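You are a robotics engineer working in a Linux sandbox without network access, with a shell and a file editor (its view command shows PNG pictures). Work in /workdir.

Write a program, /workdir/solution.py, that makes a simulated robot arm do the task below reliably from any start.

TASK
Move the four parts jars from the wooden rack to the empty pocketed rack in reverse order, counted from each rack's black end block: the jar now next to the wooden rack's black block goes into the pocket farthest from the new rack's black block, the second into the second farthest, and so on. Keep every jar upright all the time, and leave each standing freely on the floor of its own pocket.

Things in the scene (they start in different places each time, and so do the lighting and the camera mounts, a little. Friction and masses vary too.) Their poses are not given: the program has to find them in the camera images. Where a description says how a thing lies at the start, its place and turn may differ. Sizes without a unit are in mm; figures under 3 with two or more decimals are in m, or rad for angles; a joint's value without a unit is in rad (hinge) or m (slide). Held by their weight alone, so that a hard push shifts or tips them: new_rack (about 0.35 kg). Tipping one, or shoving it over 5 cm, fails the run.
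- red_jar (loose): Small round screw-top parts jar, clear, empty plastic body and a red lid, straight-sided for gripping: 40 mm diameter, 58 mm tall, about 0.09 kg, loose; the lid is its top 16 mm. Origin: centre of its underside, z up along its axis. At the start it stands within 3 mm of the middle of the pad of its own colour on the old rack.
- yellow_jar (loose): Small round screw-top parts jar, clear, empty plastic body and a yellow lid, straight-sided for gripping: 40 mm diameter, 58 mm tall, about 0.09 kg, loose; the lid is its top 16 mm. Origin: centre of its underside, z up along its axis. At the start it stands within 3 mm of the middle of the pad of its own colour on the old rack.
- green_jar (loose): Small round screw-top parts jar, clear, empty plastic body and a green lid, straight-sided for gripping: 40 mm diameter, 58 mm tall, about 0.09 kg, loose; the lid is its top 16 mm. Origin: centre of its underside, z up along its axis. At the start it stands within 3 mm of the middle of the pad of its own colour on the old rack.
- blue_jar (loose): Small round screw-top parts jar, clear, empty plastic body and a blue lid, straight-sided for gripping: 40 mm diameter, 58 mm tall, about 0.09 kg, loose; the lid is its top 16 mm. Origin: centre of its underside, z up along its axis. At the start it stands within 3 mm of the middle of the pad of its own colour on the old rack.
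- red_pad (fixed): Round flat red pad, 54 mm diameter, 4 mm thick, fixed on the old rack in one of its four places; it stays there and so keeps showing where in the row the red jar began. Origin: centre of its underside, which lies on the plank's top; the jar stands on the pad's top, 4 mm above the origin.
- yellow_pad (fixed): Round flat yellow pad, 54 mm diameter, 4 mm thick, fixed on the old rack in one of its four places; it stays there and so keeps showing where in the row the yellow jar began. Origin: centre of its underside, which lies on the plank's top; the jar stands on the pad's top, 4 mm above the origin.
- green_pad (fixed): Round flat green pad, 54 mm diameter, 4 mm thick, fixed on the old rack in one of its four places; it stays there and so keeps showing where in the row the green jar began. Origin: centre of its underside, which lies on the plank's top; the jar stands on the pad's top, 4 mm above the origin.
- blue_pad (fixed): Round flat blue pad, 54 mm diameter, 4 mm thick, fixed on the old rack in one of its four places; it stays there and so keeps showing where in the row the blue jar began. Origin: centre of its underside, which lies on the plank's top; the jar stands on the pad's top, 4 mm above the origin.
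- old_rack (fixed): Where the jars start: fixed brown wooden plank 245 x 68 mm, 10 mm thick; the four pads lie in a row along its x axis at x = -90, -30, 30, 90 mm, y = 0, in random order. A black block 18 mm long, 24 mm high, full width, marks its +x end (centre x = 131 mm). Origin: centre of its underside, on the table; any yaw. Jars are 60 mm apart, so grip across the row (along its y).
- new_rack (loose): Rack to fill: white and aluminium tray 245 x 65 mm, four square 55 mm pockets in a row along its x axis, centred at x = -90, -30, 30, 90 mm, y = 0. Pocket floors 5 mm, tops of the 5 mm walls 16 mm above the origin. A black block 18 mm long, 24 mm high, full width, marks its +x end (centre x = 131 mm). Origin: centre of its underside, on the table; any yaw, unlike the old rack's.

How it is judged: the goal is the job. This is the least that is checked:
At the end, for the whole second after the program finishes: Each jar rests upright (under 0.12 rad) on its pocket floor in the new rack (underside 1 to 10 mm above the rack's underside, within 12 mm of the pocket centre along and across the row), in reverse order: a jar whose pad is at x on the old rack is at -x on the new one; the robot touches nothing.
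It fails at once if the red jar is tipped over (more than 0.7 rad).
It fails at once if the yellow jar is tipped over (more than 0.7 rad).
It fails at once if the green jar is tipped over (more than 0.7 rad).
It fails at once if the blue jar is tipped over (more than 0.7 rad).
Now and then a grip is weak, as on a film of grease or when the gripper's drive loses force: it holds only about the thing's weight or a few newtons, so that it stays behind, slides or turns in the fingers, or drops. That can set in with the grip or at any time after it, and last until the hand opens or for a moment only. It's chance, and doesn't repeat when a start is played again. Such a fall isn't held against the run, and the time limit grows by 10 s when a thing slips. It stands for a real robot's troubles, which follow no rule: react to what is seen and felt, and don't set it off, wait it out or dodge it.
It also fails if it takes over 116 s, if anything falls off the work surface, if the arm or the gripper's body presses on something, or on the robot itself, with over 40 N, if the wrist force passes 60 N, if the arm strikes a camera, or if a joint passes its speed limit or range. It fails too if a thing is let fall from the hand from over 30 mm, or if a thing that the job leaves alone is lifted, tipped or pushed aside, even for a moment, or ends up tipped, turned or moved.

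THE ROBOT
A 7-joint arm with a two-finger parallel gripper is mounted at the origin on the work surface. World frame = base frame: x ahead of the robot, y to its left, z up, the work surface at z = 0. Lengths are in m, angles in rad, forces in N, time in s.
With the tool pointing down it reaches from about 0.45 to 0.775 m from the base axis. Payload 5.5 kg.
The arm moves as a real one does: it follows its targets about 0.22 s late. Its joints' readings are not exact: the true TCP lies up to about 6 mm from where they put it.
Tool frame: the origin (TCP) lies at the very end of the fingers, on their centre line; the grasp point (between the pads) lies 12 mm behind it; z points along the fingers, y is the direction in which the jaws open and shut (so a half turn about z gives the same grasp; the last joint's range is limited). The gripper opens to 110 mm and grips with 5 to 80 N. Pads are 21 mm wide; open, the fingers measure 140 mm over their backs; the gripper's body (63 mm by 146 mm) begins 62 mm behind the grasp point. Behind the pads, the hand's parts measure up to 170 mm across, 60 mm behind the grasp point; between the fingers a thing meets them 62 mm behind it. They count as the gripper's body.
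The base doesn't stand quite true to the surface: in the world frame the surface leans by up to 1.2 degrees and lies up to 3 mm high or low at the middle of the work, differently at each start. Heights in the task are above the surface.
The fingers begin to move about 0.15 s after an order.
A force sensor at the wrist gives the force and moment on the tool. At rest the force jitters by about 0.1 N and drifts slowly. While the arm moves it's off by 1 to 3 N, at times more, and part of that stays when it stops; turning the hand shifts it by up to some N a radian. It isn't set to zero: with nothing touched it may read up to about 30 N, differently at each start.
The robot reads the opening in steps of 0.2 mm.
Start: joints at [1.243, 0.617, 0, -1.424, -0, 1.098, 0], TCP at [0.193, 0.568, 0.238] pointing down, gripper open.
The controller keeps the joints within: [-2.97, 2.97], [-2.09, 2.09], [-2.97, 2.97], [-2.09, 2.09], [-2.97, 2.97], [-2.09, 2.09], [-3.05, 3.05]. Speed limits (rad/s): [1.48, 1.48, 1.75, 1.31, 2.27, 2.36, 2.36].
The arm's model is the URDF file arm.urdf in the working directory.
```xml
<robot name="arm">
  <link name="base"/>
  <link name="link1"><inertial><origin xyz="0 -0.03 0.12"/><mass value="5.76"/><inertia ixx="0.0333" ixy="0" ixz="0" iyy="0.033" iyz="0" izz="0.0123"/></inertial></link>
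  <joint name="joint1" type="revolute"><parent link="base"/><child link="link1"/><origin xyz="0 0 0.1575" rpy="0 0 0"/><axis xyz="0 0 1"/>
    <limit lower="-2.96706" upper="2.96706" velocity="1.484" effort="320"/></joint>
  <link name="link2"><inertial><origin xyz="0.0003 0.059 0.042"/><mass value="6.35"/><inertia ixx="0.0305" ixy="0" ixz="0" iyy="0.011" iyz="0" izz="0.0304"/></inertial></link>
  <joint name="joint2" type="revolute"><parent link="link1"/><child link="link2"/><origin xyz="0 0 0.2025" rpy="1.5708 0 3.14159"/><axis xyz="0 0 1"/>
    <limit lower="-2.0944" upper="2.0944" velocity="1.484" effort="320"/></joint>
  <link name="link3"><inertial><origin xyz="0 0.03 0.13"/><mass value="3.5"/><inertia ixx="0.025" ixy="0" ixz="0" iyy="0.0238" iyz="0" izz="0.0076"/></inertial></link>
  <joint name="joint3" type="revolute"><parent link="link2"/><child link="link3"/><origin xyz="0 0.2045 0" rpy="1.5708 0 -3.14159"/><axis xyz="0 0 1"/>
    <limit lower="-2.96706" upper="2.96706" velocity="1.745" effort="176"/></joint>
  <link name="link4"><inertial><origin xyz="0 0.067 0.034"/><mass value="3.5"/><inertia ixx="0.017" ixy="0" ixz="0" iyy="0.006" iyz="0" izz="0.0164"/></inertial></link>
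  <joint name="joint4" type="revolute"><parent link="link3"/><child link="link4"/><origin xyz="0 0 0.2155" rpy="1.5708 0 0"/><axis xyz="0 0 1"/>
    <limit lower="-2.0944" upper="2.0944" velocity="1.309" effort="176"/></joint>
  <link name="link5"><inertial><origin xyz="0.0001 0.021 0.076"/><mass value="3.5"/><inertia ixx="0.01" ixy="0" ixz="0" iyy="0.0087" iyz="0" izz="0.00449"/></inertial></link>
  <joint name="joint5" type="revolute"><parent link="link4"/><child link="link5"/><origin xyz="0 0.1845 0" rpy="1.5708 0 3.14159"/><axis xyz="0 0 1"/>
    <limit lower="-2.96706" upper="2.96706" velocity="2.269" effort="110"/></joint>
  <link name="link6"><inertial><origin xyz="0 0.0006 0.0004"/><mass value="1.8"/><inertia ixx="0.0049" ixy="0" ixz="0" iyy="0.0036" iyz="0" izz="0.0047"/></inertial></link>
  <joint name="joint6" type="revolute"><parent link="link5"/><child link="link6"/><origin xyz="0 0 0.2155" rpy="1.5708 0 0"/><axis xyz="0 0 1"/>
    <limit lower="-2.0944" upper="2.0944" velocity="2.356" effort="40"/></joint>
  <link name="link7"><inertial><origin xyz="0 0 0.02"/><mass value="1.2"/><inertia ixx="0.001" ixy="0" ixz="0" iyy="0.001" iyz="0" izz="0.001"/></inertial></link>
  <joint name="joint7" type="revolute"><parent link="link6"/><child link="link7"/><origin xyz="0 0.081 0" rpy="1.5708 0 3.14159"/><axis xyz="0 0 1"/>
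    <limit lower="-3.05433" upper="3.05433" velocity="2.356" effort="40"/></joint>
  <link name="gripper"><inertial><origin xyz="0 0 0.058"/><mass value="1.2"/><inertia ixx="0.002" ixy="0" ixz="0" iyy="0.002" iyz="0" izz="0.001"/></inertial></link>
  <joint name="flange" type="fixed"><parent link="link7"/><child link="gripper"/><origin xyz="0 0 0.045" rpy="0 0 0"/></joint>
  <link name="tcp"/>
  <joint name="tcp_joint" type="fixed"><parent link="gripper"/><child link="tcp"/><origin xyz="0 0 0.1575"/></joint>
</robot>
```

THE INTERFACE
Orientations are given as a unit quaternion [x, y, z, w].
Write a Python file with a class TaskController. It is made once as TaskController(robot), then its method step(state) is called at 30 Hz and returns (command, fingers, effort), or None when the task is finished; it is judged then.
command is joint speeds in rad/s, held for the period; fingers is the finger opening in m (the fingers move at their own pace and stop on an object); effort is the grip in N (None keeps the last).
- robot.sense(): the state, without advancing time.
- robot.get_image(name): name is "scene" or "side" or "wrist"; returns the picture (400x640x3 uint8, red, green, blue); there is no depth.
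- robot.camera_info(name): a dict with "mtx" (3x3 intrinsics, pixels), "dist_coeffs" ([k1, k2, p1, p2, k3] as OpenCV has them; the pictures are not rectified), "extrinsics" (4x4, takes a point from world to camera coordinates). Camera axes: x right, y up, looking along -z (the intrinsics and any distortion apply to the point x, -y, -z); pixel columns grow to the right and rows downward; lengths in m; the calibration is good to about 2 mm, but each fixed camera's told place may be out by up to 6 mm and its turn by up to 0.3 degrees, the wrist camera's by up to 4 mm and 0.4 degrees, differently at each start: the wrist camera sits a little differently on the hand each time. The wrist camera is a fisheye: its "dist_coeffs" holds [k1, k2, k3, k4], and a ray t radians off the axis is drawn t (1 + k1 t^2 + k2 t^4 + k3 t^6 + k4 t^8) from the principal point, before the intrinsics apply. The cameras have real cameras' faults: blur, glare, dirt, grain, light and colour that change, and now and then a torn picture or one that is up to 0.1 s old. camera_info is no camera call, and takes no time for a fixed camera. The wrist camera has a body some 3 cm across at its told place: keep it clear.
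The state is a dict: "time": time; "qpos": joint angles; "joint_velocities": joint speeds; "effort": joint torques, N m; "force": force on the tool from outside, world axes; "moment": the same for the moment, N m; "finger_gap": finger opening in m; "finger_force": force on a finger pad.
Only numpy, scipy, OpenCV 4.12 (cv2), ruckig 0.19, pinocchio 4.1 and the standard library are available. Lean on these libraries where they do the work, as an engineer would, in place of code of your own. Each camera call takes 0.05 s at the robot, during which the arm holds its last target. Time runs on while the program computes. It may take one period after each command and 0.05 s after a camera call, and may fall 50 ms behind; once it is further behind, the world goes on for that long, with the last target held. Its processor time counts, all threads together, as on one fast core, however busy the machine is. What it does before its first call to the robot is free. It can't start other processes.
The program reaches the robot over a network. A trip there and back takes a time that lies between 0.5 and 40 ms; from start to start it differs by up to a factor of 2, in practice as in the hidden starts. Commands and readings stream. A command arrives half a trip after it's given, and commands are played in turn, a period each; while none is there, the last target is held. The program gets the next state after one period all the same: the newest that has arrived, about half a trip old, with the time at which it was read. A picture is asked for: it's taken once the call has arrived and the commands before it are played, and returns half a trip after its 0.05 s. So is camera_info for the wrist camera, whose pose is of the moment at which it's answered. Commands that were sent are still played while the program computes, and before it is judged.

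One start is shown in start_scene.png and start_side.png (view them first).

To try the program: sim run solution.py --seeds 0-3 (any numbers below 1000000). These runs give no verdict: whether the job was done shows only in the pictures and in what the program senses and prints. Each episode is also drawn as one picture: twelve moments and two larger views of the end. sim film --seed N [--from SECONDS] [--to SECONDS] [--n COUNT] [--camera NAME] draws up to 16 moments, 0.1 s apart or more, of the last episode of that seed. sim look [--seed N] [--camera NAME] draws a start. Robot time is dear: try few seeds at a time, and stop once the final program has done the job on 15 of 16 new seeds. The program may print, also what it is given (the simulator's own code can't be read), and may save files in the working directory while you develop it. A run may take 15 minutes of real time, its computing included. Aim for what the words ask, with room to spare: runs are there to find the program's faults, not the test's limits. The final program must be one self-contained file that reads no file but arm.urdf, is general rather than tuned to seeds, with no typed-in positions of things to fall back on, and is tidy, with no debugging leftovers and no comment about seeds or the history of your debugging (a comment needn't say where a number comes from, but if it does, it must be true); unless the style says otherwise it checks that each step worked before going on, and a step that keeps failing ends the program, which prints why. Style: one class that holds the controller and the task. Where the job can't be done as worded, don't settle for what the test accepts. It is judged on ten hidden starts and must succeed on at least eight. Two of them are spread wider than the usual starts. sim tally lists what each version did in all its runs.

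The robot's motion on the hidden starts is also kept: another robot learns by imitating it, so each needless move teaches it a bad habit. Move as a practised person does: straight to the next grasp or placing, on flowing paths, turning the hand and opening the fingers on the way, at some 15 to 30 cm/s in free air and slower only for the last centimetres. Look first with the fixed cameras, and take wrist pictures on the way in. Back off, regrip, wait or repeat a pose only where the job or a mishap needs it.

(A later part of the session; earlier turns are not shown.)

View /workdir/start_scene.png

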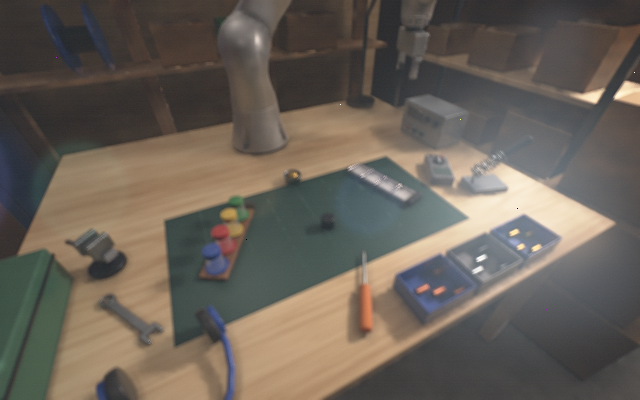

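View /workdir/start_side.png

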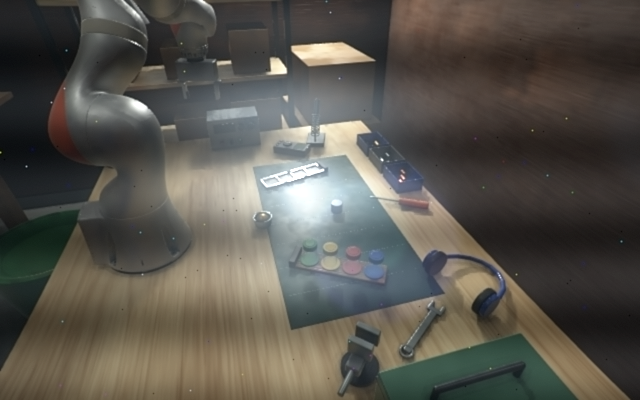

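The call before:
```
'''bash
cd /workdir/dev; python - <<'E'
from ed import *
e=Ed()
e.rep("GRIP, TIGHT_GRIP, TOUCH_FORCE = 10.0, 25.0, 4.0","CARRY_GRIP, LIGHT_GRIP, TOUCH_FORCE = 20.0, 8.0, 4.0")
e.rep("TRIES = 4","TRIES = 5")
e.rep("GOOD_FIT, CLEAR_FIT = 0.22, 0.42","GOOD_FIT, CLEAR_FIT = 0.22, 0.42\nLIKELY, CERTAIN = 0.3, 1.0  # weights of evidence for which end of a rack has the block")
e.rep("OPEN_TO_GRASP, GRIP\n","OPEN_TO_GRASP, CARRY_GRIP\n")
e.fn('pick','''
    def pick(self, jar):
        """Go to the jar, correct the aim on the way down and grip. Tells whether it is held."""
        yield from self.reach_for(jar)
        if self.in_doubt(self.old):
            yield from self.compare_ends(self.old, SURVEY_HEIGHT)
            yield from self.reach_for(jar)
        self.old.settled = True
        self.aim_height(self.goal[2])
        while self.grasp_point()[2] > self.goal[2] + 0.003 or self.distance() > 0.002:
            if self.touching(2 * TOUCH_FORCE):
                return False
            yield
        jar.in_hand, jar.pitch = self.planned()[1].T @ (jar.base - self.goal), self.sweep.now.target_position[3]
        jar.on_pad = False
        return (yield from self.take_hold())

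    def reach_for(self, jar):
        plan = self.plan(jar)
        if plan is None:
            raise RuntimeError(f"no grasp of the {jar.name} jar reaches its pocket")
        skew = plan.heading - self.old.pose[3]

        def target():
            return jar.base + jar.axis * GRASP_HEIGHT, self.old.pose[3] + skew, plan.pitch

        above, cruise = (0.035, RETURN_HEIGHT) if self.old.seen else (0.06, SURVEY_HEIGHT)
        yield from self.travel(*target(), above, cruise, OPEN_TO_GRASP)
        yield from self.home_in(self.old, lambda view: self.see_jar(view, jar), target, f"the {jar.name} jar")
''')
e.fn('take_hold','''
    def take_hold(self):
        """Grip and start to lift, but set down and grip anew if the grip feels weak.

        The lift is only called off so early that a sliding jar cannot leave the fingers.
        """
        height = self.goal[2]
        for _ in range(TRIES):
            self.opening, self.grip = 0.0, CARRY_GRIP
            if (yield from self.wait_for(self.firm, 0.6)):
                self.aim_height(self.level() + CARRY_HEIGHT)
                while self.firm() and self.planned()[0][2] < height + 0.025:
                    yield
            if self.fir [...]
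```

```text
0 BAD [0.504, 0.703] t 9 sp 0.33 dev 0.0000 q6 0.45 v 0.29 err 0.0001 turn 1.0 [] The grip is weak; gripping again.
1 BAD [0.715, 0.551] t 11 sp 0.27 dev 0.0000 q6 0.95 v 0.27 err 0.0001 turn 1.4 [] The grip is weak; gripping again.
2 BAD [0.513, 0.646] t 8 sp 0.37 dev 0.0000 q6 0.53 v 0.28 err 0.0001 turn 1.4 [] The grip is weak; gripping again.
3 BAD [0.493, 0.554] t 8 sp 0.30 dev 0.0000 q6 0.70 v 0.27 err 0.0001 turn 0.3 [] The grip is weak; gripping again.
4 BAD [0.579, 0.537] t 8 sp 0.50 dev 0.0000 q6 0.77 v 0.27 err 0.0001 turn 1.0 [] The grip is weak; gripping again.
5 BAD [0.67, 0.539] t 9 sp 0.29 dev 0.0000 q6 0.71 v 0.26 err 0.0001 turn 0.4 [] The grip is weak; gripping again.
6 BAD [0.526, 0.616] t 11 sp 0.29 dev 0.0000 q6 0.76 v 0.26 err 0.0001 turn 0.3 [] The grip is weak; gripping again.
7 BAD [0.698, 0.691] t 8 sp 0.57 dev 0.0000 q6 1.10 v 0.30 err 0.0001 turn 0.3 [] The grip is weak; gripping again.
8 BAD [0.726, 0.541] t 8 sp 0.28 dev 0.0000 q6 0.89 v 0.27 err 0.0001 turn 0.9 [] The grip is weak; gripping again.
9 BAD [0.509, 0.704] t 11 sp 0.30 dev 0.0000 q6 0.66 v 0.27 err 0.0001 turn 0.4 [] The grip is weak; gripping again.
10 BAD [0.484, 0.462] t 8 sp 0.33 dev 0.0000 q6 0.44 v 0.29 err 0.0001 turn 1.1 [] The grip is weak; gripping again.
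11 BAD [0.575, 0.708] t 11 sp 0.28 dev 0.0000 q6 0.79 v 0.27 err 0.0001 turn 0.9 [] The grip is weak; gripping again.
12 BAD [0.713, 0.491] t 9 sp 0.27 dev 0.0000 q6 0.96 v 0.28 err 0.0001 turn 0.8 [] The grip is weak; gripping again.
13 BAD [0.685, 0.713] t 9 sp 0.39 dev 0.0000 q6 1.06 v 0.31 err 0.0001 turn 0.4 [] The grip is weak; gripping again.
14 BAD [0.532, 0.59] t 11 sp 0.29 dev 0.0000 q6 0.77 v 0.26 err 0.0001 turn 0.5 [] The grip is weak; gripping again.
15 BAD [0.673, 0.465] t 9 sp 0.27 dev 0.0000 q6 0.87 v 0.27 err 0.0001 turn 1.5 [] The grip is weak; gripping again.
16 BAD [0.554, 0.427] t 8 sp 0.62 dev 0.0000 q6 0.78 v 0.37 err 0.0001 turn 2.2 [] The grip is weak; gripping again.
17 BAD [0.47, 0.54] t 8 sp 0.31 dev 0.0000 q6 0.66 v 0.27 err 0.0001 turn 0.1 [] The grip is weak; gripping again.
18 BAD [0.642, 0.595] t 9 sp 0.30 dev 0.0000 q6 0.66 v 0.27 err 0.0001 turn 0.5 [] The grip is weak; gripping again.
76 BAD [0.726, 0.516] t 8 sp 0.28 dev 0.0000 q6 0.83 v 0.27 err 0.0001 turn 0.4 [] The grip is weak; gripping again.
77 BAD [0.591, 0.541] t 11 sp 0.30 dev 0.0000 q6 0.69 v 0.26 err 0.0001 turn 1.5 [] The grip is weak; gripping again.
78 BAD [0.704, 0.597] t 12 sp 0.68 dev 0.0000 q6 1.10 v 0.30 err 0.0000 turn 3.6 [] It is not clear which end has the black block; taking a bett
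79 BAD [0.442, 0.459] t 11 sp 0.34 dev 0.0000 q6 0.58 v 0.29 err 0.0001 turn 0.9 [] The grip is weak; gripping again.
80 BAD [0.426, 0.489] t 8 sp 0.38 dev 0.0000 q6 0.45 v 0.30 err 0.0001 turn 1.3 [] The grip is weak; gripping again.
81 BAD [0.486, 0.576] t 14 sp 0.68 dev 0.0000 q6 0.63 v 0.27 err 0.0000 turn 3.8 [] It is not clear which end has the black block; taking a bett
82 BAD [0.685, 0.711] t 9 sp 0.26 dev 0.0000 q6 1.02 v 0.28 err 0.0001 turn 1.0 [] The grip is weak; gripping again.
83 BAD [0.434, 0.497] t 8 sp 0.31 dev 0.0000 q6 0.58 v 0.27 err 0.0001 turn 0.5 [] The grip is weak; gripping again.
84 BAD [0.699, 0.648] t 8 sp 0.29 dev 0.0000 q6 0.77 v 0.27 err 0.0001 turn 0.1 [] The grip is weak; gripping again.
85 BAD [0.566, 0.666] t 9 sp 0.29 dev 0.0000 q6 0.80 v 0.27 err 0.0001 turn 0.8 [] The grip is weak; gripping again.
86 BAD [0.474, 0.666] t 8 sp 0.31 dev 0.0000 q6 0.64 v 0.27 err 0.0001 turn 0.5 [] The grip is weak; gripping again.
87 BAD [0.663, 0.478] t 9 sp 0.27 dev 0.0000 q6 0.99 v 0.28 err 0.0001 turn 0.9 [] The grip is weak; gripping again.
88 BAD [0.638, 0.458] t 8 sp 0.74 dev 0.0000 q6 0.95 v 0.31 err 0.0001 turn 2.0 [] The grip is weak; gripping again.
89 BAD [0.659, 0.699] t 9 sp 0.30 dev 0.0000 q6 0.78 v 0.27 err 0.0001 turn 1.3 [] The grip is weak; gripping again.
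90 BAD [0.631, 0.459] t 9 sp 0.37 dev 0.0000 q6 0.84 v 0.27 err 0.0001 turn 1.9 [] The grip is weak; gripping again.
91 BAD [0.702, 0.7] t 8 sp 0.45 dev 0.0000 q6 0.89 v 0.28 err 0.0001 turn 1.3 [] The grip is weak; gripping again.
92 BAD [0.444, 0.686] t 10 sp 0.31 dev 0.0000 q6 0.59 v 0.27 err 0.0001 turn 0.5 [] The grip is weak; gripping again.
93 BAD [0.588, 0.438] t 8 sp 0.46 dev 0.0000 q6 0.85 v 0.34 err 0.0001 turn 1.2 [] The grip is weak; gripping again.
94 BAD [0.664, 0.501] t 12 sp 0.27 dev 0.0000 q6 0.93 v 0.27 err 0.0001 turn 1.3 [] The grip is weak; gripping again.
152 BAD [0.501, 0.665] t 9 sp 0.32 dev 0.0000 q6 0.56 v 0.27 err 0.0001 turn 1.7 [] The grip is weak; gripping again.
153 BAD [0.589, 0.714] t 9 sp 0.29 dev 0.0000 q6 0.74 v 0.26 err 0.0001 turn 0.9 [] The grip is weak; gripping again.
154 BAD [0.624, 0.444] t 10 sp 0.29 dev 0.0000 q6 1.07 v 0.25 err 0.0001 turn 0.1 [] The grip is weak; gripping again.
155 BAD [0.677, 0.645] t 11 sp 0.28 dev 0.0000 q6 0.84 v 0.27 err 0.0001 turn 1.3 [] The grip is weak; gripping again.
156 BAD [0.421, 0.654] t 12 sp 0.68 dev 0.0000 q6 0.54 v 0.27 err 0.0001 turn 3.6 [] It is not clear which end has the black block; taking a bett
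157 BAD [0.687, 0.7] t 11 sp 0.27 dev 0.0000 q6 0.91 v 0.28 err 0.0001 turn 1.6 [] The grip is weak; gripping again.
158 BAD [0.661, 0.726] t 11 sp 0.30 dev 0.0000 q6 0.70 v 0.26 err 0.0001 turn 0.3 [] The grip is weak; gripping again.
159 BAD [0.599, 0.539] t 8 sp 0.31 dev 0.0000 q6 0.58 v 0.27 err 0.0001 turn 0.6 [] The grip is weak; gripping again.
160 BAD [0.603, 0.533] t 10 sp 0.31 dev 0.0000 q6 0.63 v 0.27 err 0.0001 turn 0.9 [] The grip is weak; gripping again.
161 BAD [0.644, 0.474] t 13 sp 0.68 dev 0.0000 q6 0.83 v 0.27 err 0.0000 turn 5.1 [] It is not clear which end has the black block; taking a bett
162 BAD [0.492, 0.604] t 11 sp 0.68 dev 0.0000 q6 0.70 v 0.26 err 0.0000 turn 3.5 [] It is not clear which end has the black block; taking a bett
163 BAD [0.428, 0.576] t 10 sp 0.33 dev 0.0000 q6 0.50 v 0.28 err 0.0001 turn 2.1 [] The grip is weak; gripping again.
164 BAD [0.53, 0.719] t 9 sp 0.29 dev 0.0000 q6 0.85 v 0.26 err 0.0001 turn 0.1 [] The grip is weak; gripping again.
165 BAD [0.599, 0.457] t 8 sp 0.32 dev 0.0000 q6 0.86 v 0.22 err 0.0001 turn 1.0 [] The grip is weak; gripping again.
166 BAD [0.473, 0.629] t 9 sp 0.31 dev 0.0000 q6 0.62 v 0.27 err 0.0001 turn 0.7 [] The grip is weak; gripping again.
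167 BAD [0.621, 0.537] t 8 sp 0.42 dev 0.0000 q6 0.72 v 0.27 err 0.0001 turn 1.3 [] The grip is weak; gripping again.
168 BAD [0.432, 0.528] t 11 sp 0.32 dev 0.0000 q6 0.58 v 0.28 err 0.0001 turn 0.6 [] The grip is weak; gripping again.
169 BAD [0.656, 0.483] t 9 sp 0.48 dev 0.0000 q6 1.10 v 0.28 err 0.0000 turn 0.1 [] The grip is weak; gripping again.
170 BAD [0.717, 0.722] t 8 sp 0.28 dev 0.0000 q6 0.81 v 0.27 err 0.0001 turn 0.2 [] The grip is weak; gripping again.
The grip is weak; gripping38 BAD [0.497, 0.432] t 11 sp 0.28 dev 0.0000 q6 1.10 v 0.25 err 0.0001 turn 0.3 [] The grip is weak; gripping again.
39 BAD [0.587, 0.665] t 9 sp 0.31 dev 0.0000 q6 0.73 v 0.26 err 0.0001 turn 1.4 [] The grip is weak; gripping again.
40 BAD [0.635, 0.706] t 8 sp 0.43 dev 0.0000 q6 0.79 v 0.27 err 0.0001 turn 1.6 [] The grip is weak; gripping again.
41 BAD [0.658, 0.528] t 9 sp 0.29 dev 0.0000 q6 0.74 v 0.26 err 0.0001 turn 0.9 [] The grip is weak; gripping again.
42 BAD [0.556, 0.722] t 11 sp 0.29 dev 0.0000 q6 0.77 v 0.26 err 0.0001 turn 0.9 [] The grip is weak; gripping again.
43 BAD [0.434, 0.49] t 9 sp 0.34 dev 0.0000 q6 0.48 v 0.29 err 0.0001 turn 1.4 [] The grip is weak; gripping again.
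44 BAD [0.5, 0.686] t 9 sp 0.29 dev 0.0000 q6 0.73 v 0.26 err 0.0001 turn 0.1 [] The grip is weak; gripping again.
45 BAD [0.584, 0.662] t 8 sp 0.31 dev 0.0000 q6 0.64 v 0.27 err 0.0001 turn 1.2 [] The grip is weak; gripping again.
46 BAD [0.444, 0.446] t 9 sp 0.34 dev 0.0000 q6 0.65 v 0.29 err 0.0001 turn 0.5 [] The grip is weak; gripping again.
47 BAD [0.654, 0.519] t 11 sp 0.26 dev 0.0000 q6 1.06 v 0.28 err 0.0001 turn 0.3 [] The grip is weak; gripping again.
48 BAD [0.605, 0.688] t 10 sp 0.31 dev 0.0000 q6 0.62 v 0.27 err 0.0001 turn 0.7 [] The grip is weak; gripping again.
49 BAD [0.604, 0.424] t 12 sp 0.26 dev 0.0000 q6 1.10 v 0.24 err 0.0001 turn 0.5 [] The grip is weak; gripping again.
50 BAD [0.678, 0.621] t 9 sp 0.29 dev 0.0000 q6 0.74 v 0.26 err 0.0001 turn 0.3 [] The grip is weak; gripping again.
51 BAD [0.515, 0.487] t 11 sp 0.29 dev 0.0000 q6 0.81 v 0.26 err 0.0001 turn 0.4 [] The grip is weak; gripping again.
52 BAD [0.598, 0.72] t 9 sp 0.30 dev 0.0000 q6 0.68 v 0.26 err 0.0001 turn 1.4 [] The grip is weak; gripping again.
53 BAD [0.643, 0.627] t 9 sp 0.26 dev 0.0000 q6 1.06 v 0.29 err 0.0001 turn 0.0 [] The grip is weak; gripping again.
54 BAD [0.581, 0.561] t 10 sp 0.28 dev 0.0000 q6 0.87 v 0.27 err 0.0001 turn 0.4 [] The grip is weak; gripping again.
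55 BAD [0.69, 0.653] t 9 sp 0.28 dev 0.0000 q6 0.87 v 0.27 err 0.0001 turn 1.4 [] The grip is weak; gripping again.
56 BAD [0.425, 0.493] t 11 sp 0.32 dev 0.0000 q6 0.56 v 0.28 err 0.0001 turn 0.6 [] The grip is weak; gripping again.
95 BAD [0.703, 0.568] t 11 sp 0.27 dev 0.0000 q6 0.99 v 0.28 err 0.0001 turn 1.7 [] The grip is weak; gripping again.
96 BAD [0.648, 0.632] t 8 sp 0.28 dev 0.0000 q6 0.93 v 0.28 err 0.0001 turn 1.0 [] The grip is weak; gripping again.
97 BAD [0.554, 0.651] t 11 sp 0.31 dev 0.0000 q6 0.60 v 0.27 err 0.0001 turn 1.2 [] The grip is weak; gripping again.
98 BAD [0.684, 0.528] t 10 sp 0.29 dev 0.0000 q6 0.75 v 0.26 err 0.0001 turn 0.6 [] The grip is weak; gripping again.
99 BAD [0.595, 0.596] t 9 sp 0.32 dev 0.0000 q6 0.74 v 0.26 err 0.0001 turn 1.6 [] The grip is weak; gripping again.
100 BAD [0.605, 0.605] t 9 sp 0.31 dev 0.0000 q6 0.59 v 0.27 err 0.0001 turn 0.5 [] The grip is weak; gripping again.
101 BAD [0.531, 0.706] t 11 sp 0.31 dev 0.0000 q6 0.63 v 0.27 err 0.0001 turn 1.7 [] The grip is weak; gripping again.
102 BAD [0.602, 0.564] t 11 sp 0.31 dev 0.0000 q6 0.58 v 0.27 err 0.0001 turn 0.4 [] The grip is weak; gripping again.
103 BAD [0.49, 0.452] t 8 sp 0.33 dev 0.0000 q6 0.66 v 0.27 err 0.0001 turn 0.7 [] The grip is weak; gripping again.
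104 BAD [0.635, 0.654] t 9 sp 0.27 dev 0.0000 q6 0.94 v 0.28 err 0.0001 turn 0.8 [] The grip is weak; gripping again.
105 BAD [0.727, 0.484] t 10 sp 0.26 dev 0.0000 q6 1.07 v 0.28 err 0.0001 turn 1.8 [] The grip is weak; gripping again.
106 BAD [0.433, 0.463] t 9 sp 0.32 dev 0.0000 q6 0.59 v 0.27 err 0.0001 turn 0.3 [] The grip is weak; gripping again.
107 BAD [0.568, 0.444] t 11 sp 0.29 dev 0.0000 q6 0.77 v 0.26 err 0.0001 turn 1.1 [] The grip is weak; gripping again.
108 BAD [0.616, 0.444] t 10 sp 0.30 dev 0.0000 q6 0.69 v 0.26 err 0.0001 turn 1.2 [] The grip is weak; gripping again.
109 BAD [0.681, 0.48] t 9 sp 0.32 dev 0.0000 q6 0.86 v 0.27 err 0.0001 turn 1.4 [] The grip is weak; gripping again.
110 BAD [0.579, 0.692] t 8 sp 0.32 dev 0.0000 q6 0.54 v 0.28 err 0.0001 turn 0.2 [] The grip is weak; gripping again.
111 BAD [0.472, 0.454] t 11 sp 0.29 dev 0.0000 q6 1.05 v 0.25 err 0.0001 turn 0.2 [] The grip is weak; gripping again.
112 BAD [0.682, 0.574] t 11 sp 0.26 dev 0.0000 q6 1.07 v 0.29 err 0.0001 turn 0.9 [] The grip is weak; gripping again.
113 BAD [0.467, 0.73] t 10 sp 0.32 dev 0.0000 q6 0.50 v 0.28 err 0.0001 turn 1.5 [] The grip is weak; gripping again.
171 BAD [0.655, 0.59] t 8 sp 0.34 dev 0.0000 q6 0.77 v 0.27 err 0.0001 turn 1.2 [] The grip is weak; gripping again.
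172 BAD [0.706, 0.535] t 12 sp 0.27 dev 0.0000 q6 1.09 v 0.29 err 0.0001 turn 1.0 [] The grip is weak; gripping again.
173 BAD [0.577, 0.616] t 12 sp 0.68 dev 0.0000 q6 0.84 v 0.27 err 0.0000 turn 3.6 [] It is not clear which end has the black block; taking a bett
174 BAD [0.678, 0.587] t 12 sp 0.28 dev 0.0000 q6 0.82 v 0.27 err 0.0001 turn 1.2 [] The grip is weak; gripping again.
175 BAD [0.583, 0.518] t 9 sp 0.32 dev 0.0000 q6 0.53 v 0.28 err 0.0001 turn 0.2 [] The grip is weak; gripping again.
176 BAD [0.466, 0.532] t 11 sp 0.30 dev 0.0000 q6 0.67 v 0.27 err 0.0001 turn 0.1 [] The grip is weak; gripping again.
177 BAD [0.517, 0.472] t 8 sp 0.46 dev 0.0000 q6 0.53 v 0.28 err 0.0001 turn 1.3 [] The grip is weak; gripping again.
178 BAD [0.434, 0.604] t 9 sp 0.32 dev 0.0000 q6 0.58 v 0.27 err 0.0001 turn 0.6 [] The grip is weak; gripping again.
179 BAD [0.712, 0.464] t 8 sp 0.68 dev 0.0000 q6 1.00 v 0.29 err 0.0001 turn 1.7 [] The grip is weak; gripping again.
180 BAD [0.627, 0.583] t 11 sp 0.30 dev 0.0000 q6 0.71 v 0.26 err 0.0001 turn 1.2 [] The grip is weak; gripping again.
181 BAD [0.603, 0.589] t 8 sp 0.31 dev 0.0000 q6 0.64 v 0.27 err 0.0001 turn 0.9 [] The grip is weak; gripping again.
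182 BAD [0.519, 0.51] t 9 sp 0.30 dev 0.0000 q6 0.67 v 0.26 err 0.0001 turn 1.0 [] The grip is weak; gripping again.
183 BAD [0.7, 0.651] t 8 sp 0.45 dev 0.0000 q6 0.91 v 0.28 err 0.0001 turn 1.4 [] The grip is weak; gripping again.
184 BAD [0.601, 0.494] t 12 sp 0.27 dev 0.0000 q6 1.10 v 0.27 err 0.0001 turn 0.1 [] The grip is weak; gripping again.
185 BAD [0.586, 0.476] t 11 sp 0.30 dev 0.0000 q6 0.70 v 0.26 err 0.0001 turn 1.7 [] The grip is weak; gripping again.
186 BAD [0.617, 0.716] t 11 sp 0.31 dev 0.0000 q6 0.64 v 0.27 err 0.0001 turn 0.7 [] The grip is weak; gripping again.
187 BAD [0.529, 0.599] t 8 sp 0.36 dev 0.0000 q6 0.52 v 0.29 err 0.0001 turn 1.1 [] The grip is weak; gripping again.
188 BAD [0.643, 0.554] t 11 sp 0.30 dev 0.0000 q6 0.66 v 0.27 err 0.0001 turn 0.2 [] The grip is weak; gripping again.
189 BAD [0.464, 0.429] t 10 sp 0.29 dev 0.0000 q6 1.03 v 0.26 err 0.0001 turn 0.619 BAD [0.707, 0.643] t 9 sp 0.28 dev 0.0000 q6 0.81 v 0.27 err 0.0001 turn 0.7 [] The grip is weak; gripping again.
20 BAD [0.563, 0.442] t 9 sp 0.28 dev 0.0000 q6 1.10 v 0.30 err 0.0001 turn 0.7 [] The grip is weak; gripping again.
21 BAD [0.608, 0.724] t 11 sp 0.31 dev 0.0000 q6 0.55 v 0.27 err 0.0001 turn 0.7 [] The grip is weak; gripping again.
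22 BAD [0.482, 0.726] t 9 sp 0.31 dev 0.0000 q6 0.56 v 0.27 err 0.0001 turn 1.1 [] The grip is weak; gripping again.
23 BAD [0.619, 0.685] t 10 sp 0.30 dev 0.0000 q6 0.66 v 0.27 err 0.0001 turn 1.0 [] The grip is weak; gripping again.
24 BAD [0.546, 0.597] t 13 sp 0.68 dev 0.0000 q6 0.54 v 0.28 err 0.0001 turn 4.4 [] It is not clear which end has the black block; taking a bett
25 BAD [0.42, 0.48] t 9 sp 0.32 dev 0.0000 q6 0.56 v 0.27 err 0.0001 turn 0.3 [] The grip is weak; gripping again.
26 BAD [0.493, 0.59] t 9 sp 0.30 dev 0.0000 q6 0.67 v 0.27 err 0.0001 turn 0.7 [] The grip is weak; gripping again.
27 BAD [0.517, 0.665] t 10 sp 0.29 dev 0.0000 q6 0.75 v 0.26 err 0.0001 turn 0.1 [] The grip is weak; gripping again.
28 BAD [0.694, 0.522] t 8 sp 0.49 dev 0.0000 q6 1.10 v 0.30 err 0.0001 turn 0.4 [] The grip is weak; gripping again.
29 BAD [0.577, 0.426] t 11 sp 0.57 dev 0.0000 q6 0.53 v 0.26 err 0.0001 turn 2.4 [] It is not clear which end has the black block; taking a bett
30 BAD [0.553, 0.689] t 10 sp 0.28 dev 0.0000 q6 0.82 v 0.27 err 0.0001 turn 0.4 [] The grip is weak; gripping again.
< truncated lines 126-188 >
...in.
133 BAD [0.579, 0.494] t 9 sp 0.30 dev 0.0000 q6 0.70 v 0.26 err 0.0001 turn 1.6 [] The grip is weak; gripping again.
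134 BAD [0.576, 0.667] t 9 sp 0.32 dev 0.0000 q6 0.56 v 0.28 err 0.0001 turn 0.5 [] The grip is weak; gripping again.
135 BAD [0.507, 0.477] t 11 sp 0.32 dev 0.0000 q6 0.57 v 0.28 err 0.0001 turn 1.6 [] The grip is weak; gripping again.
136 BAD [0.442, 0.577] t 9 sp 0.31 dev 0.0000 q6 0.57 v 0.27 err 0.0001 turn 0.7 [] The grip is weak; gripping again.
137 BAD [0.505, 0.567] t 11 sp 0.31 dev 0.0000 q6 0.63 v 0.27 err 0.0001 turn 1.1 [] The grip is weak; gripping again.
138 BAD [0.663, 0.604] t 8 sp 0.32 dev 0.0000 q6 0.78 v 0.27 err 0.0001 turn 1.1 [] The grip is weak; gripping again.
139 BAD [0.599, 0.447] t 10 sp 0.30 dev 0.0000 q6 0.86 v 0.26 err 0.0001 turn 0.1 [] The grip is weak; gripping again.
140 BAD [0.613, 0.593] t 8 sp 0.38 dev 0.0000 q6 0.82 v 0.27 err 0.0001 turn 1.2 [] The grip is weak; gripping again.
141 BAD [0.729, 0.606] t 10 sp 0.27 dev 0.0000 q6 0.97 v 0.28 err 0.0001 turn 1.5 [] The grip is weak; gripping again.
142 BAD [0.453, 0.702] t 11 sp 0.31 dev 0.0000 q6 0.65 v 0.27 err 0.0001 turn 0.2 [] The grip is weak; gripping again.
143 BAD [0.723, 0.693] t 12 sp 0.68 dev 0.0000 q6 1.00 v 0.28 err 0.0000 turn 5.0 [] It is not clear which end has the black block; taking a bett
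144 BAD [0.439, 0.442] t 10 sp 0.34 dev 0.0000 q6 0.57 v 0.30 err 0.0001 turn 1.2 [] The grip is weak; gripping again.
145 BAD [0.503, 0.631] t 8 sp 0.61 dev 0.0000 q6 0.49 v 0.30 err 0.0001 turn 1.2 [] The grip is weak; gripping again.
146 BAD [0.538, 0.469] t 9 sp 0.28 dev 0.0000 q6 1.02 v 0.24 err 0.0001 turn 0.6 [] The grip is weak; gripping again.
147 BAD [0.662, 0.508] t 12 sp 0.26 dev 0.0000 q6 1.10 v 0.28 err 0.0001 turn 0.2 [] The grip is weak; gripping again.
148 BAD [0.59, 0.713] t 11 sp 0.30 dev 0.0000 q6 0.70 v 0.26 err 0.0001 turn 1.5 [] The grip is weak; gripping again.
149 BAD [0.501, 0.482] t 10 sp 0.32 dev 0.0000 q6 0.55 v 0.28 err 0.0001 turn 1.6 [] The grip is weak; gripping again.
150 BAD [0.709, 0.647] t 9 sp 0.39 dev 0.0000 q6 0.98 v 0.28 err 0.0001 turn 1.7 [] The grip is weak; gripping again.
151 BAD [0.532, 0.569] t 9 sp 0.33 dev 0.0000 q6 0.53 v 0.28 err 0.0001 turn 1.1 [] The grip is weak; gripping again.
209 BAD [0.601, 0.65] t 8 sp 0.31 dev 0.0000 q6 0.56 v 0.27 err 0.0001 turn 0.3 [] The grip is weak; gripping again.
210 BAD [0.632, 0.596] t 11 sp 0.27 dev 0.0000 q6 1.00 v 0.28 err 0.0001 turn 0.5 [] The grip is weak; gripping again.
211 BAD [0.537, 0.729] t 10 sp 0.31 dev 0.0000 q6 0.64 v 0.28 err 0.0001 turn 1.9 [] The grip is weak; gripping again.
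212 BAD [0.511, 0.463] t 11 sp 0.32 dev 0.0000 q6 0.71 v 0.28 err 0.0001 turn 0.9 [] The grip is weak; gripping again.
213 BAD [0.639, 0.679] t 11 sp 0.28 dev 0.0000 q6 0.85 v 0.27 err 0.0001 turn 1.4 [] The grip is weak; gripping again.
214 BAD [0.551, 0.676] t 10 sp 0.31 dev 0.0000 q6 0.65 v 0.27 err 0.0001 turn 1.6 [] The grip is weak; gripping again.
215 BAD [0.434, 0.444] t 7 sp 0.41 dev 0.0000 q6 0.92 v 0.36 err 0.0001 turn 0.6 [] The grip is weak; gripping again.
216 BAD [0.646, 0.721] t 9 sp 0.37 dev 0.0000 q6 0.83 v 0.26 err 0.0001 turn 1.5 [] The grip is weak; gripping again.
217 BAD [0.645, 0.701] t 8 sp 0.27 dev 0.0000 q6 0.95 v 0.29 err 0.0001 turn 0.5 [] The grip is weak; gripping again.
218 BAD [0.605, 0.501] t 8 sp 0.27 dev 0.0000 q6 0.95 v 0.28 err 0.0001 turn 0.2 [] The grip is weak; gripping again.
219 BAD [0.511, 0.673] t 11 sp 0.32 dev 0.0000 q6 0.57 v 0.28 err 0.0001 turn 1.5 [] The grip is weak; gripping again.
220 BAD [0.476, 0.656] t 8 sp 0.30 dev 0.0000 q6 0.68 v 0.27 err 0.0001 turn 0.3 [] The grip is weak; gripping again.
221 BAD [0.501, 0.692] t 14 sp 0.68 dev 0.0000 q6 0.60 v 0.27 err 0.0000 turn 4.1 [] It is not clear which end has the black block; taking a bett
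222 BAD [0.638, 0.445] t 14 sp 0.64 dev 0.0000 q6 1.10 v 0.28 err 0.0000 turn 2.9 [] It is not clear which end has the black block; taking a bett
223 BAD [0.547, 0.483] t 12 sp 0.28 dev 0.0000 q6 0.96 v 0.26 err 0.0001 turn 0.3 [] The grip is weak; gripping again.
224 BAD [0.499, 0.617] t 8 sp 0.55 dev 0.0000 q6 0.50 v 0.29 err 0.0001 turn 1.4 [] The grip is weak; gripping again.
225 BAD [0.554, 0.701] t 8 sp 0.42 dev 0.0000 q6 0.62 v 0.27 err 0.0001 turn 1.5 [] The grip is weak; gripping again.
226 BAD [0.637, 0.453] t 8 sp 0.47 dev 0.0000 q6 0.91 v 0.28 err 0.0001 turn 1.1 [] The grip is weak; gripping again.
227 BAD [0.572, 0.527] t 11 sp 0.28 dev 0.0000 q6 0.87 v 0.27 err 0.0001 turn 0.1
228 BAD [0.56, 0.519] t 8 sp 0.44 dev 0.0000 q6 0.62 v 0.27 err 0.0001 turn 1.4 [] The grip is weak; gripping again.
229 BAD [0.704, 0.541] t 9 sp 0.28 dev 0.0000 q6 0.94 v 0.28 err 0.0001 turn 1.5 [] The grip is weak; gripping again.
230 BAD [0.58, 0.707] t 11 sp 0.68 dev 0.0000 q6 0.58 v 0.27 err 0.0001 turn 4.1 [] It is not clear which end has the black block; taking a bett
231 BAD [0.69, 0.552] t 10 sp 0.28 dev 0.0000 q6 0.86 v 0.27 err 0.0001 turn 1.3 [] The grip is weak; gripping again.
232 BAD [0.627, 0.506] t 9 sp 0.30 dev 0.0000 q6 0.66 v 0.27 err 0.0001 turn 0.7 [] The grip is weak; gripping again.
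233 BAD [0.599, 0.646] t 10 sp 0.28 dev 0.0000 q6 0.89 v 0.27 err 0.0001 turn 0.7 [] The grip is weak; gripping again.
234 BAD [0.56, 0.655] t 10 sp 0.31 dev 0.0000 q6 0.61 v 0.27 err 0.0001 turn 1.5 [] The grip is weak; gripping again.
235 BAD [0.442, 0.529] t 9 sp 0.31 dev 0.0000 q6 0.58 v 0.27 err 0.0001 turn 0.5 [] The grip is weak; gripping again.
236 BAD [0.518, 0.605] t 8 sp 0.34 dev 0.0000 q6 0.47 v 0.29 err 0.0001 turn 0.7 [] The grip is weak; gripping again.
237 BAD [0.446, 0.446] t 9 sp 0.30 dev 0.0000 q6 0.82 v 0.26 err 0.0001 turn 0.7 [] The grip is weak; gripping again.
238 BAD [0.685, 0.625] t 8 sp 0.27 dev 0.0000 q6 1.02 v 0.29 err 0.0001 turn 1.1 [] The grip is weak; gripping again.
239 BAD [0.495, 0.498] t 8 sp 0.41 dev 0.0000 q6 0.54 v 0.28 err 0.0001 turn 1.1 [] The grip is weak; gripping again.
240 BAD [0.425, 0.44] t 8 sp 0.33 dev 0.0000 q6 0.75 v 0.34 err 0.0001 turn 0.9 [] The grip is weak; gripping again.
241 BAD [0.53, 0.581] t 11 sp 0.30 dev 0.0000 q6 0.66 v 0.27 err 0.0001 turn 1.2 [] The grip is weak; gripping again.
242 BAD [0.69, 0.517] t 8 sp 0.37 dev 0.0000 q6 0.90 v 0.28 err 0.0001 turn 1.5 [] The grip is weak; gripping again.
243 BAD [0.692, 0.522] t 8 sp 0.55 dev 0.0000 q6 1.10 v 0.30 err 0.0001 turn 0.3 [] The grip is weak; gripping again.
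244 BAD [0.558, 0.429] t 9 sp 0.26 dev 0.0000 q6 1.10 v 0.27 err 0.0001 turn 0.3 [] The grip is weak; gripping again.
245 BAD [0.565, 0.573] t 9 sp 0.31 dev 0.0000 q6 0.63 v 0.27 err 0.0001 turn 1.5 [] The grip is weak; gripping again.
246 BAD [0.519, 0.486] t 11 sp 0.68 dev 0.0000 q6 0.58 v 0.27 err 0.0001 turn 5.0 [] It is not clear which end has the black block; taking a bett
285 BAD [0.495, 0.702] t 8 sp 0.30 dev 0.0000 q6 0.70 v 0.27 err 0.0001 turn 0.2 [] The grip is weak; gripping again.
286 BAD [0.659, 0.688] t 13 sp 0.68 dev 0.0000 q6 0.75 v 0.26 err 0.0000 turn 4.4 [] It is not clear which end has the black block; taking a bett
287 BAD [0.641, 0.713] t 10 sp 0.27 dev 0.0000 q6 0.91 v 0.29 err 0.0001 turn 0.8 [] The grip is weak; gripping again.
288 BAD [0.533, 0.453] t 11 sp 0.32 dev 0.0000 q6 0.59 v 0.28 err 0.0001 turn 1.4 [] The grip is weak; gripping again.
289 BAD [0.45, 0.568] t 9 sp 0.31 dev 0.0000 q6 0.59 v 0.27 err 0.0001 turn 0.6 [] The grip is weak; gripping again.
290 BAD [0.482, 0.583] t 10 sp 0.34 dev 0.0000 q6 0.44 v 0.29 err 0.0001 turn 1.1 [] The grip is weak; gripping again.
291 BAD [0.57, 0.438] t 11 sp 0.31 dev 0.0000 q6 0.56 v 0.27 err 0.0001 turn 1.0 [] The grip is weak; gripping again.
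292 BAD [0.64, 0.5] t 8 sp 0.31 dev 0.0000 q6 0.66 v 0.27 err 0.0001 turn 0.2 [] The grip is weak; gripping again.
293 BAD [0.681, 0.702] t 11 sp 0.29 dev 0.0000 q6 0.72 v 0.26 err 0.0001 turn 0.1 [] The grip is weak; gripping again.
294 BAD [0.586, 0.604] t 11 sp 0.30 dev 0.0000 q6 0.73 v 0.26 err 0.0001 turn 1.8 [] The grip is weak; gripping again.
295 BAD [0.44, 0.519] t 11 sp 0.33 dev 0.0000 q6 0.51 v 0.28 err 0.0001 turn 1.2 [] The grip is weak; gripping again.
296 BAD [0.574, 0.537] t 11 sp 0.29 dev 0.0000 q6 0.72 v 0.26 err 0.0001 turn 1.3 [] The grip is weak; gripping again.
297 BAD [0.505, 0.429] t 10 sp 0.28 dev 0.0000 q6 1.10 v 0.27 err 0.0001 turn 0.6 [] The grip is weak; gripping again.
298 BAD [0.613, 0.609] t 10 sp 0.30 dev 0.0000 q6 0.69 v 0.27 err 0.0001 turn 1.1 [] The grip is weak; gripping again.
299 BAD [0.539, 0.577] t 9 sp 0.38 dev 0.0000 q6 0.61 v 0.27 err 0.0001 turn 1.6 [] The grip is weak; gripping again.
266 BAD [0.563, 0.526] t 11 sp 0.31 dev 0.0000 q6 0.65 v 0.27 err 0.0001 turn 1.5 [] The grip is weak; gripping again.
267 BAD [0.54, 0.657] t 8 sp 0.32 dev 0.0000 q6 0.54 v 0.28 err 0.0001 turn 1.2 [] The grip is weak; gripping again.
268 BAD [0.582, 0.641] t 8 sp 0.64 dev 0.0000 q6 0.64 v 0.27 err 0.0001 turn 1.3 [] The grip is weak; gripping again.
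269 BAD [0.559, 0.687] t 9 sp 0.28 dev 0.0000 q6 0.85 v 0.27 err 0.0001 turn 0.0 [] The grip is weak; gripping again.
270 BAD [0.68, 0.474] t 12 sp 0.66 dev 0.0000 q6 0.72 v 0.26 err 0.0001 turn 3.0 [] It is not clear which end has the black block; taking a bett
271 BAD [0.682, 0.578] t 8 sp 0.29 dev 0.0000 q6 0.72 v 0.26 err 0.0001 turn 0.1 [] The grip is weak; gripping again.
272 BAD [0.53, 0.715] t 11 sp 0.31 dev 0.0000 q6 0.59 v 0.27 err 0.0001 turn 1.5 [] The grip is weak; gripping again.
273 BAD [0.671, 0.673] t 11 sp 0.29 dev 0.0000 q6 0.74 v 0.26 err 0.0001 turn 0.5 [] The grip is weak; gripping again.
274 BAD [0.491, 0.621] t 9 sp 0.32 dev 0.0000 q6 0.53 v 0.28 err 0.0001 turn 1.5 [] The grip is weak; gripping again.
275 BAD [0.667, 0.667] t 10 sp 0.26 dev 0.0000 q6 1.10 v 0.29 err 0.0001 turn 0.1 [] The grip is weak; gripping again.
276 BAD [0.439, 0.519] t 9 sp 0.31 dev 0.0000 q6 0.62 v 0.27 err 0.0001 turn 0.1 [] The grip is weak; gripping again.
277 BAD [0.495, 0.595] t 10 sp 0.34 dev 0.0000 q6 0.43 v 0.29 err 0.0001 turn 1.0 [] The grip is weak; gripping again.
278 BAD [0.461, 0.724] t 9 sp 0.31 dev 0.0000 q6 0.49 v 0.27 err 0.0001 turn 0.5 [] The grip is weak; gripping again.
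279 BAD [0.685, 0.519] t 9 sp 0.29 dev 0.0000 q6 0.74 v 0.26 err 0.0001 turn 0.5 [] The grip is weak; gripping again.
280 BAD [0.646, 0.552] t 11 sp 0.30 dev 0.0000 q6 0.67 v 0.27 err 0.0001 turn 0.2 [] The grip is weak; gripping again.
281 BAD [0.701, 0.633] t 9 sp 0.28 dev 0.0000 q6 0.83 v 0.27 err 0.0001 turn 0.9 [] The grip is weak; gripping again.
282 BAD [0.475, 0.654] t 8 sp 0.30 dev 0.0000 q6 0.68 v 0.27 err 0.0001 turn 0.3 [] The grip is weak; gripping again.
283 BAD [0.519, 0.542] t 10 sp 0.33 dev 0.0000 q6 0.46 v 0.28 err 0.0001 turn 0.9 [] The grip is weak; gripping again.
284 BAD [0.426, 0.603] t 11 sp 0.34 dev 0.0000 q6 0.47 v 0.29 err 0.0001 turn 1.9 [] The grip is weak; gripping again.
247 BAD [0.65, 0.522] t 11 sp 0.27 dev 0.0000 q6 0.92 v 0.28 err 0.0001 turn 1.1 [] The grip is weak; gripping again.
248 BAD [0.646, 0.523] t 9 sp 0.29 dev 0.0000 q6 0.75 v 0.26 err 0.0001 turn 1.1 [] The grip is weak; gripping again.
249 BAD [0.725, 0.702] t 8 sp 0.53 dev 0.0000 q6 0.93 v 0.29 err 0.0001 turn 1.3 [] The grip is weak; gripping again.
250 BAD [0.623, 0.676] t 10 sp 0.27 dev 0.0000 q6 0.98 v 0.28 err 0.0001 turn 0.3 [] The grip is weak; gripping again.
251 BAD [0.695, 0.498] t 10 sp 0.28 dev 0.0000 q6 0.83 v 0.27 err 0.0001 turn 1.1 [] The grip is weak; gripping again.
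252 BAD [0.582, 0.593] t 8 sp 0.31 dev 0.0000 q6 0.60 v 0.27 err 0.0001 turn 1.0 [] The grip is weak; gripping again.
253 BAD [0.617, 0.641] t 9 sp 0.31 dev 0.0000 q6 0.62 v 0.27 err 0.0001 turn 0.2 [] The grip is weak; gripping again.
254 BAD [0.582, 0.568] t 11 sp 0.32 dev 0.0000 q6 0.58 v 0.27 err 0.0001 turn 0.8 [] The grip is weak; gripping again.
255 BAD [0.568, 0.625] t 11 sp 0.28 dev 0.0000 q6 0.83 v 0.27 err 0.0001 turn 0.6 [] The grip is weak; gripping again.
256 BAD [0.727, 0.528] t 12 sp 0.27 dev 0.0000 q6 0.96 v 0.28 err 0.0001 turn 1.3 [] The grip is weak; gripping again.
257 BAD [0.682, 0.527] t 8 sp 0.29 dev 0.0000 q6 0.78 v 0.26 err 0.0001 turn 0.8 [] The grip is weak; gripping again.
258 BAD [0.692, 0.693] t 9 sp 0.29 dev 0.0000 q6 0.85 v 0.27 err 0.0001 turn 1.3 [] The grip is weak; gripping again.
259 BAD [0.586, 0.682] t 11 sp 0.30 dev 0.0000 q6 0.74 v 0.26 err 0.0001 turn 1.8 [] The grip is weak; gripping again.
260 BAD [0.635, 0.442] t 9 sp 0.29 dev 0.0000 q6 0.73 v 0.26 err 0.0001 turn 1.2 [] The grip is weak; gripping again.
261 BAD [0.596, 0.658] t 11 sp 0.32 dev 0.0000 q6 0.56 v 0.28 err 0.0001 turn 0.1 [] The grip is weak; gripping again.
262 BAD [0.603, 0.434] t 8 sp 0.58 dev 0.0000 q6 0.68 v 0.27 err 0.0001 turn 1.2 [] The grip is weak; gripping again.
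263 BAD [0.457, 0.469] t 11 sp 0.67 dev 0.0000 q6 0.60 v 0.27 err 0.0000 turn 2.9 [] It is not clear which end has the black block; taking a bett
264 BAD [0.568, 0.463] t 11 sp 0.28 dev 0.0000 q6 0.96 v 0.24 err 0.0001 turn 0.8 [] The grip is weak; gripping again.
265 BAD [0.448, 0.476] t 11 sp 0.72 dev 0.0000 q6 0.45 v 0.27 err 0.0001 turn 4.8 [] It is not clear which end has the black block; taking a bett
0 12 yellow False None [0. 0. 1.] [ 0.4722 -0.1899  0.1365] 0.35
0 13 yellow False None [0. 0. 1.] [ 0.472  -0.1898  0.1404] 0.18
0 14 yellow False None [0. 0. 1.] [ 0.472  -0.1898  0.1406] 0.32
0 15 yellow False None [0. 0. 1.] [ 0.4722 -0.1899  0.2715] 0.17
0 16 yellow False None [0. 0. 1.] [ 0.472  -0.1898  0.2754] 0.17
0 20 yellow False None [0. 0. 1.] [0.4145 0.0046 0.1398] 0.07
0 21 yellow False None [0. 0. 1.] [0.419  0.0047 0.1407] 0.07
0 22 yellow False None [0. 0. 1.] [0.4191 0.0048 0.1407] 0.06
0 26 yellow False None [0. 0. 1.] [0.4136 0.0057 0.1397] 0.06
0 27 yellow False None [0. 0. 1.] [0.418  0.0056 0.1405] 0.07
0 31 yellow False None [0. 0. 1.] [ 0.4142 -0.004   0.1397] 0.06
0 32 yellow False None [0. 0. 1.] [ 0.419  -0.0041  0.1407] 0.06
0 33 yellow False None [0. 0. 1.] [ 0.4191 -0.004   0.1406] 0.06
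0 34 yellow True [0.3753 0.0074 0.0059] [0. 0. 1.] [ 0.4194 -0.0041  0.2715] 0.05
0 35 yellow True [0.3752 0.0075 0.0055] [0. 0. 1.] [ 0.4191 -0.0041  0.2754] 0.05
0 36 yellow True [0.3751 0.0075 0.0053] [0. 0. 1.] [ 0.4191 -0.0041  0.2756] 0.05
5 15 green True [ 0.5917 -0.2085  0.0135] [-0.4794  0.      0.8776] [ 0.5675 -0.1885  0.0942] 0.75
5 16 green True [ 0.565  -0.1912  0.0092] [0. 0. 1.] [ 0.5688 -0.1818  0.1295] 0.04
5 17 green True [ 0.5646 -0.1909  0.0082] [0. 0. 1.] [ 0.5724 -0.1691  0.1363] 0.04
18 13 blue True [ 0.4682 -0.2739  0.0101] [0. 0. 1.] [ 0.4738 -0.2655  0.1325] 0.04
18 15 blue True [ 0.472  -0.2691  0.0096] [0. 0. 1.] [ 0.4737 -0.2641  0.1324] 0.04
26 5 green True [ 0.603   0.1489 -0.0054] [0. 0. 1.] [0.6037 0.106  0.1326] 0.05
26 6 green True [ 0.6029  0.1483 -0.0063] [0. 0. 1.] [0.6034 0.1097 0.1327] 0.05
28 15 green True [0.6679 0.1169 0.0158] [0. 0. 1.] [0.669  0.1113 0.142 ] 0.46
```

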